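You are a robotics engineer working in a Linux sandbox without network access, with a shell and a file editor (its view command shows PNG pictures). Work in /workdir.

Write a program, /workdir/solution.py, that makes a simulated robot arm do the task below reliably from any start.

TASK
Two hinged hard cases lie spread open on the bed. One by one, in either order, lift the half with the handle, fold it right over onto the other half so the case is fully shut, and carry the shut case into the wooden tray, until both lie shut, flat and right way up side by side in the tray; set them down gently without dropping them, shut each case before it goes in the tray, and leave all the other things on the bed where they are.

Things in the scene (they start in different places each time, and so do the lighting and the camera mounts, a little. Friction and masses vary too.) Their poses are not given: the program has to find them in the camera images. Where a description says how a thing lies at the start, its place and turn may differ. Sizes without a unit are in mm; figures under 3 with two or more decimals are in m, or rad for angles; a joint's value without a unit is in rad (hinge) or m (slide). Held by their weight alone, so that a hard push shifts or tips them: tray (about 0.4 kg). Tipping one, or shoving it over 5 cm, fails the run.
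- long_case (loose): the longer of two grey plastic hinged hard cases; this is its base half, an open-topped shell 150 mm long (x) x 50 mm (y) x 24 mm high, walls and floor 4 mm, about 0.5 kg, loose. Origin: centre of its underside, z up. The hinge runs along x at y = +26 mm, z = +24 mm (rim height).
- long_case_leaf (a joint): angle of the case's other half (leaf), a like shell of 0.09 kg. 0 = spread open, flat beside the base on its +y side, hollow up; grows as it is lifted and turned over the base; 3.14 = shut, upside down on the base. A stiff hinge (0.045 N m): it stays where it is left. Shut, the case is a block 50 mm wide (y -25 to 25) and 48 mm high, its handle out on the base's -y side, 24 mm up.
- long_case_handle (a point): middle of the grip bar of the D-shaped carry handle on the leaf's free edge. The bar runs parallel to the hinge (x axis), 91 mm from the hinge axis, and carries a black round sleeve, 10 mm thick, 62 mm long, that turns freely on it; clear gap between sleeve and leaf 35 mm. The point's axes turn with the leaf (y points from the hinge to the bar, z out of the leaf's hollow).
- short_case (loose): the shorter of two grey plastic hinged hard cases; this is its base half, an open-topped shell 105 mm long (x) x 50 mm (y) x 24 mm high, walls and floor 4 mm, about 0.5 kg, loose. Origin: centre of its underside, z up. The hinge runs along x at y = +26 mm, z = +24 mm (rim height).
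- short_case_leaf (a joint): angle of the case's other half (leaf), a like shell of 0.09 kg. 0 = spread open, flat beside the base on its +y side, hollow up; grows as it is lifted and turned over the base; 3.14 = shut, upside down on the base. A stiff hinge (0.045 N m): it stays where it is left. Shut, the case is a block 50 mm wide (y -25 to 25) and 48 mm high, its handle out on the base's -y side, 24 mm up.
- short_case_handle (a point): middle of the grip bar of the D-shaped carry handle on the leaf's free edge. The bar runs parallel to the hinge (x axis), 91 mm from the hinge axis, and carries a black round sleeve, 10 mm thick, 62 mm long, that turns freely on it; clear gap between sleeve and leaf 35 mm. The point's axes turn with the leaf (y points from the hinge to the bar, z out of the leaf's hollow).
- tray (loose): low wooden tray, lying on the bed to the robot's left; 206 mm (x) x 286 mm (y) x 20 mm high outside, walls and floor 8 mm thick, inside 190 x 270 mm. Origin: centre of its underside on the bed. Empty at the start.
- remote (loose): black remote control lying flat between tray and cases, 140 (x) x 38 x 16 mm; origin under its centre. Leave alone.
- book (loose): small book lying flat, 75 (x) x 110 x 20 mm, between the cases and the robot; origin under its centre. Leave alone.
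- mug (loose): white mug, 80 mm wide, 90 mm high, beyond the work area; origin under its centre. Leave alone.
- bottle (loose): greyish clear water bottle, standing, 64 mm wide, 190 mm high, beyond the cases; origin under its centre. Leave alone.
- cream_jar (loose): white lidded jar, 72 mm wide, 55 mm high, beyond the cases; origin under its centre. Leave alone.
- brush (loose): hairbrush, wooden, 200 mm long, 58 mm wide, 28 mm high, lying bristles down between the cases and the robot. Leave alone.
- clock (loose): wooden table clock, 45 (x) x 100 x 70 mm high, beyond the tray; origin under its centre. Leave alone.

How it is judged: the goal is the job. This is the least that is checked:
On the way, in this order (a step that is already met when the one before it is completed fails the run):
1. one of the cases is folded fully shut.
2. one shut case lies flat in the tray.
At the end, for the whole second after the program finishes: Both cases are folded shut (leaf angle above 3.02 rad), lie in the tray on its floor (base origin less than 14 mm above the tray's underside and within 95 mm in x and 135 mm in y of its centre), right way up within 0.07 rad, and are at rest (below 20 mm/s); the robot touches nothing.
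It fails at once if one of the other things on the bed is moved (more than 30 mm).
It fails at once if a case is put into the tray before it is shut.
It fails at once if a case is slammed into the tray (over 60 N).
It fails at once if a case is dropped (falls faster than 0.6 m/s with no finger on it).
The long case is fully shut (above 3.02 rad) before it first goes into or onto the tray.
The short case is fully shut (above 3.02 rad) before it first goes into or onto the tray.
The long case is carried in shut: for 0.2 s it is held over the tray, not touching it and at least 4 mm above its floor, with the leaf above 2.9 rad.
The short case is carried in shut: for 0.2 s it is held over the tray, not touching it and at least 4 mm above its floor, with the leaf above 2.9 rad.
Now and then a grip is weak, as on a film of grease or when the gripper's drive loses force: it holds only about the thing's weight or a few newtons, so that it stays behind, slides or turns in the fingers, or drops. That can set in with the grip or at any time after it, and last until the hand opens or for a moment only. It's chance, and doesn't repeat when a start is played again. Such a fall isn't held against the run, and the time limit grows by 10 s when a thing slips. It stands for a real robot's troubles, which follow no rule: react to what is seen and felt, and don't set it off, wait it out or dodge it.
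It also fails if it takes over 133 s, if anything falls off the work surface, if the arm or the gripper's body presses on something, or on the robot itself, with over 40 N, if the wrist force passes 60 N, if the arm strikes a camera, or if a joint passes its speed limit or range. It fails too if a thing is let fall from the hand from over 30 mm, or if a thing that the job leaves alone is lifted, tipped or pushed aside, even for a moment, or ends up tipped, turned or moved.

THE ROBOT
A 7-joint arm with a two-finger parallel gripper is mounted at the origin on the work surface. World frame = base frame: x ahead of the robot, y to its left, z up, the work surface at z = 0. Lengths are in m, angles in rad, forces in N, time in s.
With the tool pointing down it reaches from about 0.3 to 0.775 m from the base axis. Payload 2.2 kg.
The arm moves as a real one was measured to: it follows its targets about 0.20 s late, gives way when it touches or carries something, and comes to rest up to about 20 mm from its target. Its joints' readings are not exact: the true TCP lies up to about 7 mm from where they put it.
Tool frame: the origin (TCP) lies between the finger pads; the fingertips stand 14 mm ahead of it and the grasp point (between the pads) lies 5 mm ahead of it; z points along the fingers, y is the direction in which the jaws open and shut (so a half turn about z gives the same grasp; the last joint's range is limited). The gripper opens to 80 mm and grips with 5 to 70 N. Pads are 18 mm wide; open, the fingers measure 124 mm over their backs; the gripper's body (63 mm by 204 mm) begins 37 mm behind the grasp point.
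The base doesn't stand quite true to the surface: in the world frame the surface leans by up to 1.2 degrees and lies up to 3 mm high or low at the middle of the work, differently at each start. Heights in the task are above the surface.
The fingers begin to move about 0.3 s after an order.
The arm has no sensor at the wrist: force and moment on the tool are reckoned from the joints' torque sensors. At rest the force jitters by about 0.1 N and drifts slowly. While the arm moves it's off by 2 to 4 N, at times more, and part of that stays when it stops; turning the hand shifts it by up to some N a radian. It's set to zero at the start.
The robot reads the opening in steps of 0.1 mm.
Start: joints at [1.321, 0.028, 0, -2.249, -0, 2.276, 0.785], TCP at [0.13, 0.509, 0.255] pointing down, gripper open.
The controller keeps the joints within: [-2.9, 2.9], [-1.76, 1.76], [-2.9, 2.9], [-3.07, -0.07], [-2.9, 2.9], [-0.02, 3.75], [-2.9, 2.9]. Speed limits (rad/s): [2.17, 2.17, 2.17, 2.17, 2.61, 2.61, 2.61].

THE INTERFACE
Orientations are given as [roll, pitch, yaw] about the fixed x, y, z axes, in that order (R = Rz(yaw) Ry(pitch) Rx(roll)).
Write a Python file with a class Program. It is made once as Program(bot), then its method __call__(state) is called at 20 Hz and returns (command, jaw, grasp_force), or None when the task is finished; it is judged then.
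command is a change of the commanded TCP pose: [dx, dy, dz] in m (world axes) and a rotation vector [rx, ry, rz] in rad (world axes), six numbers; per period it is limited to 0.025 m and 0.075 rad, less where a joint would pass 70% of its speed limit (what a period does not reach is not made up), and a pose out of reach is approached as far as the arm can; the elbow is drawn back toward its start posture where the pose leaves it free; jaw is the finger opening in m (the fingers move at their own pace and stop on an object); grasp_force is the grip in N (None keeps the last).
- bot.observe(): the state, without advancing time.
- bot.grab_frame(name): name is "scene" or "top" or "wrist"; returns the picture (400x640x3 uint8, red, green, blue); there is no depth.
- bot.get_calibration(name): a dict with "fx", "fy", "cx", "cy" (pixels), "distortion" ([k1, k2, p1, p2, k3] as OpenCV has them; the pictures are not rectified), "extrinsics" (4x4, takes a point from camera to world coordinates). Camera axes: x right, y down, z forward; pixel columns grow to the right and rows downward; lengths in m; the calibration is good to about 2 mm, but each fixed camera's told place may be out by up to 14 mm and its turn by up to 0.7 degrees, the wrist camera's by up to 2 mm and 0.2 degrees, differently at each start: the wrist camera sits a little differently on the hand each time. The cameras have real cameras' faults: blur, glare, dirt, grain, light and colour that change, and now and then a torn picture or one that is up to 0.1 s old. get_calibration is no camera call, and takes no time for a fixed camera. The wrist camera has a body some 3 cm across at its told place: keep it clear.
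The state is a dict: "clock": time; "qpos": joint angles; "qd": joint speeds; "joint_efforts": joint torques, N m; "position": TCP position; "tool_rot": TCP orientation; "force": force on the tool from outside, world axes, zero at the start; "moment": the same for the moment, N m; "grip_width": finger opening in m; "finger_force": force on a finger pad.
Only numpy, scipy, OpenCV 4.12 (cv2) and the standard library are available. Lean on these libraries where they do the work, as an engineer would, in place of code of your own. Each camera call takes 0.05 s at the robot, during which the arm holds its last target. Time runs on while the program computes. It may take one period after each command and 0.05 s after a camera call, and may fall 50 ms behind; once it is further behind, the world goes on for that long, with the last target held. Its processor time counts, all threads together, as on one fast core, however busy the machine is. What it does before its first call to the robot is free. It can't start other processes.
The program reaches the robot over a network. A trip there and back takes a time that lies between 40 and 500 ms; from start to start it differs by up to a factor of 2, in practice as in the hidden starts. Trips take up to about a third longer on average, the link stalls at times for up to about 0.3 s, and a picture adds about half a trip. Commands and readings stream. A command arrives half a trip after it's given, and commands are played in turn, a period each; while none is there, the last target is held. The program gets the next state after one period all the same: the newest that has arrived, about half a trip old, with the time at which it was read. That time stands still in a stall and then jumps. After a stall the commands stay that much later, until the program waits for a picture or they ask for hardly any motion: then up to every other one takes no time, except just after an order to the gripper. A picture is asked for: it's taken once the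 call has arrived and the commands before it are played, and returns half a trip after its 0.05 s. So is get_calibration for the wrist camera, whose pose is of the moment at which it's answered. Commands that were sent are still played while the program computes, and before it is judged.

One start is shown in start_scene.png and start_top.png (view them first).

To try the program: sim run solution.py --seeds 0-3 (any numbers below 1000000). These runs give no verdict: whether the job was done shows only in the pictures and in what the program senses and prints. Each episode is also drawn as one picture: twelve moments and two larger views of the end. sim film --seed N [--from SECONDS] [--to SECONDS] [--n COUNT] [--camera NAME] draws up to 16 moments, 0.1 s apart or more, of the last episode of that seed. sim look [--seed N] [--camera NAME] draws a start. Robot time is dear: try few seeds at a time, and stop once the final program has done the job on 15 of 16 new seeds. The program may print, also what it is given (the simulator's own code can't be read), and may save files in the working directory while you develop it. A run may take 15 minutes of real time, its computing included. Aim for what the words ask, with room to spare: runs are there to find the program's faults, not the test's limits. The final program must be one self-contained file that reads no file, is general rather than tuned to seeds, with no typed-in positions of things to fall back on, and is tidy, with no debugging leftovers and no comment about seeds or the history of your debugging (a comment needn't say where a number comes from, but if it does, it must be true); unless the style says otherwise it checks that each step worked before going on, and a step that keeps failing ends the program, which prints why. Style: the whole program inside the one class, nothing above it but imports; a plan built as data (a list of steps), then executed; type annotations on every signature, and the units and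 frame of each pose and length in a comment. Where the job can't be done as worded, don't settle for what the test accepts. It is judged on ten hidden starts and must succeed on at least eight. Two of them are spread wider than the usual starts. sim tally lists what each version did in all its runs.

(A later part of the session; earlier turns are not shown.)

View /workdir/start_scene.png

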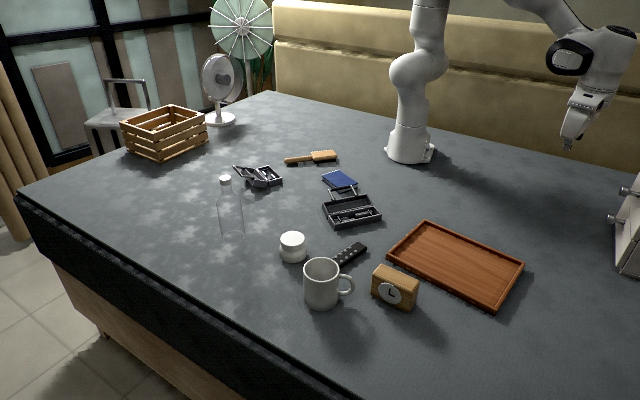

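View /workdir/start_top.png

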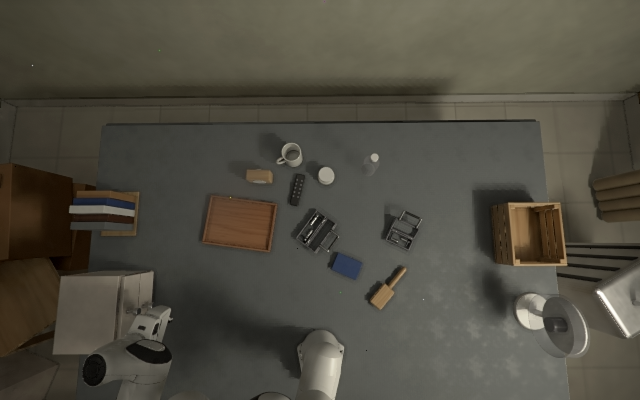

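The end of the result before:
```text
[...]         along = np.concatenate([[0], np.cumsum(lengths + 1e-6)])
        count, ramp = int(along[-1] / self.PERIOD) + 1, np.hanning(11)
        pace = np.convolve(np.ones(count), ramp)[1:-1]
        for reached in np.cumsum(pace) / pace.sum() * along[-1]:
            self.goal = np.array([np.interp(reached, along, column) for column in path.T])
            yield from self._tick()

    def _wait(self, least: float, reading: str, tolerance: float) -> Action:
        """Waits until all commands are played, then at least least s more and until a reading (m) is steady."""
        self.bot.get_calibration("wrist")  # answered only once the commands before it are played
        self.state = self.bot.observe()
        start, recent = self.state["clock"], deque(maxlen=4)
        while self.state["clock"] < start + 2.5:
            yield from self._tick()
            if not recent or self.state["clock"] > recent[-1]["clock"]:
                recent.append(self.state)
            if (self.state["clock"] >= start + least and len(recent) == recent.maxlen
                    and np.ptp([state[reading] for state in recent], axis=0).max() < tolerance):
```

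```bash
cd /workdir && wc -l solution.py && sed -n 1,330p solution.py
```

```bash
cd /workdir && sed -n 330,720p solution.py
```

```bash
cd /workdir && sed -n 720,1200p solution.py
```

```text
1144 solution.py
import itertools
from collections import Counter, deque
from dataclasses import dataclass, replace
from typing import Any, Callable, Generator, Iterable, NamedTuple, Optional

import cv2
import numpy as np
from scipy.spatial.transform import Rotation


class Program:
    """Folds two hinged cases shut, one by one, and sets them side by side in a tray.

    The top camera maps the bed, the wrist camera measures the tray and the cases by fitting edge models, and
    every motion near things is chosen from a few variants by the clearance that it leaves.

    Lengths are in m, angles in rad, forces in N and times in s.
    Body pose: [x, y, z, roll, pitch, yaw, leaf angle] of a case or the tray, world frame.
    Hand pose: [x, y, z, yaw, lean, nod] of the TCP, world frame. At zero angles the fingers point down and the
    jaws open along world y. The hand is turned by lean about x, by nod about y, then by yaw about z.
    """

    Order = tuple[np.ndarray, float, float]  # TCP change (m and rad, world), jaw opening (m), grip (N)
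    Action = Generator[Order, None, None]

    class Setback(Exception):
        """A step did not work; the message says why."""

    class Step(NamedTuple):
        name: str
        action: Callable[..., Any]
        args: tuple = ()
        resume: int = 0  # how many steps back the plan resumes after a setback

    class View(NamedTuple):
        bright: np.ndarray  # undistorted log brightness
        warm: np.ndarray  # undistorted log of red over blue
        matrix: np.ndarray  # 3x4, world point (m) to pixel
        eye: np.ndarray  # camera position, m, world
        rows: int  # picture rows, from the top, that are free of the fingers

    class Edges(NamedTuple):
        points: np.ndarray  # m, body frame, with the leaf spread open
        along: np.ndarray  # unit direction of the edge, body frame
        lit: np.ndarray  # unit direction to the edge's brighter side, body frame; zero if not known
        radius: np.ndarray  # m, signed: the edge is the outline of a rod of this radius
        sleeve: np.ndarray  # the rod is the black sleeve
        on_leaf: np.ndarray

    class Fit(NamedTuple):
        pose: np.ndarray  # body pose
        evidence: float  # summed edge strength above chance
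        strength: float  # mean edge strength, 0 to 1

    class Solid(NamedTuple):
        centre: np.ndarray  # m, world
        axes: np.ndarray  # 3x3, own frame to world
        half: np.ndarray  # half sizes, m, own frame
        corner: float = 0.0  # radius of the upright edges, m

    @dataclass
    class Body:
        name: str
        size: tuple[float, float, float]  # m, own frame: the tray, or one shell of a case
        edges: "Program.Edges"
        hinged: bool
        pose: Optional[np.ndarray] = None  # body pose, once seen
        loose: bool = False  # it left the fingers unplanned, so it may lie off its pose, and tilted
        carried_in: bool = False  # it has been held shut over its place in the tray

    class Fold(NamedTuple):
        half_turns: int  # hand yaw less case yaw, in half turns
        lean_start: float  # of the hand about the bar, rad; positive away from the case's +y side
        lean_end: float
        slide: float  # of the grip along the bar, m
        draw: float  # how far the base is pulled to where the leaf lay, m

    # Cases and tray: m, in the body's own frame.
    CASE_LENGTHS = {"long case": 0.150, "short case": 0.105}
    CASE_WIDTH, SHELL_HEIGHT, SHELL_WALL = 0.050, 0.024, 0.004
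    HINGE = np.array([0.0, 0.026, 0.024])
    BAR_REACH, SLEEVE_RADIUS, SLEEVE_LENGTH = 0.091, 0.005, 0.062
    LEG_X, LEG_RADIUS = 0.038, 0.0035
    TRAY_SIZE, TRAY_WALL = (0.206, 0.286, 0.020), 0.008

    # Things in the top picture: channel, +1 if brighter inside, height (m), and the outline as parts
    # (centre x, size x, size y; m, own frame). A size y of None makes the part a disc.
    THINGS = {
        "tray": ("warm", 1, 0.020, [(0.0, 0.206, 0.286)]),
        "book": ("warm", -1, 0.020, [(0.0, 0.075, 0.110)]),
        "brush": ("warm", 1, 0.028, [(-0.055, 0.090, 0.058), (0.045, 0.110, 0.022)]),
        "clock": ("warm", 1, 0.070, [(0.0, 0.045, 0.100)]),
        "mug": ("bright", 1, 0.090, [(0.0, 0.080, None)]),
        "jar": ("bright", 1, 0.055, [(0.0, 0.068, None)]),
        "bottle": ("bright", 1, 0.190, [(0.0, 0.030, None)]),
        "remote": ("bright", -1, 0.016, [(0.0, 0.140, 0.038)]),
    }
    WIDEST = {"jar": 0.072, "bottle": 0.064}  # m: these are wider than the tops by which they are found
    MAP_CENTRE, MAP_HALF, MAP_CELL = np.array([0.63, 0.0]), np.array([0.42, 0.63]), 0.003  # m, world
    FINGER_ROW = 288  # the fingers reach up to this row of the wrist picture
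    CHANCE = 0.2  # edge strength below which a point of a model speaks against it
    GOOD_FIT = 0.38  # least mean edge strength of a fit that is believed
    # How far (m and rad) each part of a guessed body pose may be off.
    NEW_SPREAD = np.array([0.02, 0.02, 0.008, 0.015, 0.015, 0.2, 0.2])
    SHUT_SPREAD = np.array([0.02, 0.02, 0.004, 0.010, 0.010, 0.2, 0.015])
    HELD_SPREAD = np.array([0.002, 0.002, 0.001, 0.010, 0.030, 0.01, 0.005])
    TILTED_SPREAD = np.array([0.02, 0.02, 0.008, 0.100, 0.100, 0.2, 0.015])

    # Motion.
    PERIOD = 0.05
    SURVEY_Z, TRAVEL_Z = 0.33, 0.225  # TCP heights, m, world: above everything on the bed
    FINGERTIP = 0.014  # m ahead of the TCP
    BAR_DEPTH = 0.005  # the bar is held this far ahead of the TCP, m
    CASE_GRIP = np.array([0.0, 0.0, 0.025])  # TCP while carrying, m, case frame: the pads span both shells
    PRESS_POINT = np.array([0.0, 0.062, 0.0])  # on the leaf's back, m, case frame with the leaf spread open
    DRAW_ANGLE, COVERED_ANGLE, RELEASE_ANGLE, SHUT_ANGLE = 0.8, 2.55, 2.7, 3.03  # leaf angles, rad
    LEVEL = 0.05  # most tilt of a case that lies flat, rad
    RAISE = 0.8  # by how much a leaf is raised to clear its handle, rad
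    JAW_OPEN, JAW_BAR, JAW_CASE = 0.080, 0.034, 0.068  # m
    BAR_FORCE, CASE_FORCE = 30.0, 65.0  # N
    MARGIN = np.array([0.012, 0.012, 0.007])  # kept free beside and above other things, m
    TIGHT, NO_ROOM = 4.5, 9.0  # costs of motions that leave little of the margin, and none
    MOST_TRIM = np.array([0.02, 0.02, 0.02, 0.1, 0.05, 0.05])  # of a hand pose at one time, m and rad
    USUAL_ERROR = np.array([0.008, 0.008, 0.007, 0.035, 0.03, 0.03])  # of the untrimmed hand pose, m and rad
    GRIP_TOLERANCE = np.array([0.004, 0.004, 0.0025])  # m, world
    CREEP = 0.003  # how far a slow descent stops short, m
    SAG = 0.016  # how far the hand falls short when it lifts a case, m
    SIDES = (1, -1)  # the tray's half (sign of y, tray frame) for the first case and for the second
    TRIES = 4

    # ------------------------------------------------------------------ edge models

    @classmethod
    def _edges(cls, lines: list[tuple], spacing: float) -> Edges:
        """Samples lines (start, end, lit side, rod radius, sleeve, on leaf; m, body frame) every spacing m."""
        rows = []
        for start, end, *traits in lines:
            span = np.subtract(end, start)
            length = np.linalg.norm(span)
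            count = max(2, round(length / spacing))
            rows += [(start + span * (i + 0.5) / count, span / length, *traits) for i in range(count)]
        return cls.Edges(*(np.array(column) for column in zip(*rows)))

    @staticmethod
    def _frame_lines(centre: tuple, size_x: float, size_y: float, lit: int, on_leaf: bool) -> list[tuple]:
        """The sides of a level rectangle (m, body frame); lit is +1 if brighter outside, -1 inside, 0 unknown."""
        corners = centre + np.array([[1, -1, 0], [1, 1, 0], [-1, 1, 0], [-1, -1, 0]]) * [size_x / 2, size_y / 2, 0]
        outward = np.array([[1.0, 0, 0], [0, 1, 0], [-1, 0, 0], [0, -1, 0]])
        return [(corners[i], corners[(i + 1) % 4], lit * outward[i], 0.0, False, on_leaf) for i in range(4)]

    @classmethod
    def _case(cls, name: str, length: float, spacing: float = 0.007) -> Body:
        """A case of that length (m), with its edges sampled every spacing m."""
        width, height, wall = cls.CASE_WIDTH, cls.SHELL_HEIGHT, cls.SHELL_WALL
        unlit, lines = np.zeros(3), []
        for on_leaf, y in ((False, 0.0), (True, 2 * cls.HINGE[1])):
            lines += cls._frame_lines((0, y, height), length, width, 0, on_leaf)
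            lines += cls._frame_lines((0, y, height), length - 2 * wall, width - 2 * wall, 1, on_leaf)
            lines += cls._frame_lines((0, y, 0), length, width, 0, on_leaf)
        bar_y, leaf_y = cls.HINGE[1] + cls.BAR_REACH, 2 * cls.HINGE[1] + width / 2
        for side in (-1, 1):
            ends = [(x * cls.SLEEVE_LENGTH / 2, bar_y, height) for x in (-1, 1)]
            lines += 2 * [(*ends, unlit, side * cls.SLEEVE_RADIUS, True, True)]  # twice: it is what gets gripped
            for x in (-cls.LEG_X, cls.LEG_X):
                lines.append(((x, leaf_y + wall, height), (x, bar_y, height), unlit, side * cls.LEG_RADIUS, False, True))
        return cls.Body(name, (length, width, height), cls._edges(lines, spacing), True)

    @classmethod
    def _tray(cls) -> Body:
        size = cls.TRAY_SIZE
        return cls.Body("tray", size, cls._edges(cls._frame_lines((0, 0, size[2]), *size[:2], -1, False), 0.01), False)

    @classmethod
    def _frames(cls, poses: np.ndarray) -> list[tuple[np.ndarray, np.ndarray]]:
        """For body poses (n, 7): rotations and origins (m) that take the base and the open leaf to the world."""
        base = Rotation.from_euler("xyz", poses[:, 3:6]).as_matrix()
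        leaf = base @ Rotation.from_rotvec(poses[:, 6:7] * [1, 0, 0]).as_matrix()
        return [(base, poses[:, :3]), (leaf, poses[:, :3] + (base - leaf) @ cls.HINGE)]

    @classmethod
    def _project(cls, view: View, body: Body, poses: np.ndarray) -> tuple[np.ndarray, ...]:
        """For body poses (n, 7): each edge point's homogeneous pixel, its normal in the picture, the sign that the gradient
        should have along that normal (0 if not known), and its weight (0 if it is hidden)."""
        edges, frames = body.edges, cls._frames(poses)
        points, along, lit = (np.empty((len(poses), len(edges.points), 3), np.float32) for _ in range(3))
        for part, (axes, origin) in zip((~edges.on_leaf, edges.on_leaf), frames):
            turn = axes.transpose(0, 2, 1)
            points[:, part] = edges.points[part] @ turn + origin[:, None]
            along[:, part], lit[:, part] = edges.along[part] @ turn, edges.lit[part] @ turn
        sight = points - view.eye.astype(np.float32)
        sight /= np.linalg.norm(sight, axis=-1, keepdims=True)
        across = np.cross(along, sight)
        weight = np.linalg.norm(across, axis=-1) + 1e-9  # an edge seen end on counts for little
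        across /= weight[..., None]
        points += across * edges.radius[:, None]
        facing = (lit * across).sum(-1)
        weight *= np.where(edges.lit.any(1), facing * facing, 1)  # and so does a rim seen edge on
        sign = np.sign(facing) + edges.sleeve * np.sign(edges.radius)
        # Of a folded case only the leaf's back and the handle show well, and the sleeve lies over a shadow.
        folded = poses[:, 6] > cls.COVERED_ANGLE
        weight[folded] *= edges.on_leaf * ((edges.points[:, 2] == 0) | (edges.radius != 0)) * (1 - 0.6 * edges.sleeve)
        sign[folded] = 0
        # An open shell's outer edges often vanish against the bed; the rim's inner edges are surer.
        weight[~folded] *= np.where(edges.lit.any(1) | (edges.radius != 0), 1, 0.5)
        image = points @ view.matrix[:, :3].T + view.matrix[:, 3]
        pixel = image[..., :2] / image[..., 2:]
        step = along @ view.matrix[:, :3].T
        tangent = step[..., :2] - pixel * step[..., 2:]
        normal = tangent[..., ::-1] * [1, -1] / (np.linalg.norm(tangent, axis=-1, keepdims=True) + 1e-9)
        seen = ((pixel > 4) & (pixel < [view.bright.shape[1] - 4, view.rows])).all(-1)
        half = np.array(body.size) / 2 - 0.0003
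        for (axes, origin), y in zip(frames[:1 + body.hinged], (0.0, 2 * cls.HINGE[1])):
            start = (points - origin[:, None]) @ axes - [0, y, body.size[2] / 2]
            ray = (view.eye - points) @ axes + 1e-12
            middle, spread = -start / ray, half / np.abs(ray)
            seen &= np.maximum((middle - spread).max(-1), 0) >= (middle + spread).min(-1)
        return image, normal, sign, weight * seen

    # ------------------------------------------------------------------ pictures

    def _view(self, camera: str, picture: np.ndarray, calibration: dict, shrink: int = 1) -> View:
        lens = np.array([[calibration["fx"], 0, calibration["cx"]], [0, calibration["fy"], calibration["cy"]], [0, 0, 1]])
        colour = cv2.undistort(picture, lens, np.asarray(calibration["distortion"])).astype(np.float32)
        colour = cv2.resize(colour, None, fx=1 / shrink, fy=1 / shrink, interpolation=cv2.INTER_AREA)
        colour = cv2.GaussianBlur(colour, (0, 0), 0.7) + 12
        lens[:2] = (lens[:2] + [0, 0, (1 - shrink) / 2]) / shrink
        mount = np.asarray(calibration["extrinsics"])
        return self.View(np.log(colour.mean(-1)), np.log(colour[..., 0] / colour[..., 2]),
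                         lens @ np.linalg.inv(mount)[:3], mount[:3, 3],
                         self.FINGER_ROW // shrink if camera == "wrist" else len(colour) - 4)

    @staticmethod
    def _edge_field(channel: np.ndarray, faint: float) -> np.ndarray:
        """Per pixel: the gradient, and 0 to 1 for its size; one of size faint counts half."""
        across, down = (cv2.Scharr(channel, cv2.CV_32F, *order, scale=1 / 32) for order in ((1, 0), (0, 1)))
        power = across * across + down * down
        return np.dstack([across, down, power / (power + faint * faint)])

    @classmethod
    def _sharp_edges(cls, view: View) -> np.ndarray:
        """The edge field of a wrist picture. Faint sharp edges count for more than soft shadows, and of wooden
        things only the outline counts."""
        light = np.exp(view.bright)  # edges in its log would be shifted towards their dark side
        soft = cv2.GaussianBlur(light, (0, 0), 3)
        field = cls._edge_field(light, 0.008 * soft)
        fine, coarse = (np.hypot(part[..., 0], part[..., 1]) for part in (field, cls._edge_field(soft, 1)))
        crest, soft_crest = (cv2.dilate(size, np.ones((5, 5), np.uint8)) + 1e-6 for size in (fine, coarse))
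        field[..., 2] *= fine / crest * np.clip((0.8 - soft_crest / crest) / 0.3, 0.1, 1)
        field[..., 2] *= cv2.erode(view.warm, np.ones((5, 5), np.uint8)) < 0.35
        outline = cls._edge_field(light * np.tanh(view.warm / 2), 0.012 * soft)
        outline[..., 2] *= cls._edge_field(view.warm, 0.03)[..., 2]
        no_edge_near = cv2.dilate(field[..., 2], np.ones((3, 3), np.uint8)) < 0.7
        return np.where((no_edge_near & (outline[..., 2] > np.maximum(field[..., 2], 0.4)))[..., None], outline, field)

    @staticmethod
    def _sample(image: np.ndarray, pixels: np.ndarray) -> np.ndarray:
        return cv2.remap(image, pixels.astype(np.float32), None, cv2.INTER_LINEAR)

    @staticmethod
    def _edge_strength(field: np.ndarray, normal: np.ndarray, sign: np.ndarray) -> np.ndarray:
        """0 to 1: how well samples of an edge field fit edges of the given normal and sign."""
        slope = field[..., 0] * normal[..., 0] + field[..., 1] * normal[..., 1]
        aligned = slope * slope / (field[..., 0] ** 2 + field[..., 1] ** 2 + 1e-12)
        return (slope * sign >= 0) * np.square(np.square(aligned)) * field[..., 2]

    @staticmethod
    def _flatten(view: View, channel: np.ndarray, corner: np.ndarray, size: np.ndarray, cell: float) -> np.ndarray:
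        """The picture on a level plane, from corner (m, world) over size (m): world x to the right, y down."""
        plane = np.array([[cell, 0, corner[0]], [0, cell, corner[1]], [0, 0, corner[2]], [0, 0, 1]])
        return cv2.warpPerspective(channel[:view.rows], view.matrix @ plane, tuple(int(n) for n in size / cell),
                                   flags=cv2.INTER_LINEAR | cv2.WARP_INVERSE_MAP, borderMode=cv2.BORDER_REPLICATE)

    @classmethod
    def _match(cls, view: View, channel: np.ndarray, outline: Edges, centre: np.ndarray, half: np.ndarray,
               cell: float, yaws: np.ndarray, faint: float) -> tuple[np.ndarray, np.ndarray]:
        """Slides and turns a level outline over the plane around centre (m, world), up to half (m) each way.
        Gives a map of the best scores (0 to 1) and a map of [x, y, yaw] (m and rad, world) for them."""
        pad = int(np.linalg.norm(outline.points[:, :2], axis=1).max() / cell) + 2
        corner = centre - np.append(half + pad * cell, 0)
        field = cls._edge_field(cls._flatten(view, channel, corner, 2 * (half + pad * cell), cell), faint)
        bins = np.arange(16) * np.pi / 8
        signed = [cls._edge_strength(field, np.float32([np.cos(a), np.sin(a)]), np.float32(1)) for a in bins]
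        unsigned = [signed[k] + signed[k - 8] for k in range(16)]
        rows, columns = np.array(field.shape[:2]) - 2 * pad
        best, best_yaw = np.zeros((2, rows, columns), np.float32)
        known = outline.lit.any(1)
        normals = np.where(known[:, None], outline.lit, np.cross(outline.along, [0, 0, 1]))
        for yaw in yaws:
            offsets = np.rint(Rotation.from_euler("z", yaw).apply(outline.points)[:, :2] / cell).astype(int) + pad
            facing = np.rint((np.arctan2(normals[:, 1], normals[:, 0]) + yaw) / bins[1]).astype(int) % 16
            total = np.zeros_like(best)
            for (u, v), k, is_signed in zip(offsets, facing, known):
                total += (signed if is_signed else unsigned)[k][v:v + rows, u:u + columns]
            best_yaw[total > best] = yaw
            np.maximum(best, total, out=best)
        grid = np.meshgrid(*(c - h + cell * np.arange(n) for c, h, n in zip(centre, half, (columns, rows))))
        return best / len(known), np.dstack([*grid, best_yaw])

    @staticmethod
    def _peaks(score: np.ndarray, places: np.ndarray, count: int, apart: int) -> np.ndarray:
        """The places of the highest local maxima, each the highest within apart cells."""
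        tops = np.flatnonzero(score >= cv2.dilate(score, np.ones((2 * apart + 1,) * 2, np.uint8)))
        return places.reshape(score.size, -1)[tops[np.argsort(-score.flat[tops])[:count]]]

    # ------------------------------------------------------------------ fitting

    @classmethod
    def _support(cls, view: View, field: np.ndarray, body: Body, poses: np.ndarray) -> tuple[np.ndarray, ...]:
        """For body poses (n, 7): the evidence for each in the picture, and its mean edge strength (0 to 1)."""
        image, normal, sign, seen = cls._project(view, body, poses)
        strength = cls._edge_strength(cls._sample(field, image[..., :2] / image[..., 2:]), normal, sign) * seen
        return strength.sum(1) - cls.CHANCE * seen.sum(1), strength.sum(1) / np.maximum(seen.sum(1), 40)

    @classmethod
    def _refine(cls, view: View, field: np.ndarray, body: Body, pose: np.ndarray, spread: np.ndarray,
                reaches: tuple[float, ...]) -> np.ndarray:
        """Pulls a body pose onto the picture's edges, looking reaches pixels to each side in turn.
        Spread is how far (m and rad) each part of the pose is expected to be off."""
        prior, nudge = pose, 2e-4
        for reach in reaches:
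            image, normal, sign, seen = cls._project(view, body, pose + np.vstack([np.zeros(7), nudge * np.eye(7)]))
            pixel, use = image[..., :2] / image[..., 2:], seen[0] > 0.3
            if use.sum() < 20:
                break
            jacobian = ((pixel[1:] - pixel[0]) * normal[0]).sum(-1).T[use] / nudge
            normal, sign = normal[0, use, None], sign[0, use, None]
            offsets = np.arange(-reach - 1, reach + 1.1, 1.0)
            profile = cls._sample(field, pixel[0, use, None] + offsets[:, None] * normal)
            slope = (profile[..., :2] * normal).sum(-1)
            slope = np.where(sign == 0, np.abs(slope), slope * sign)
```

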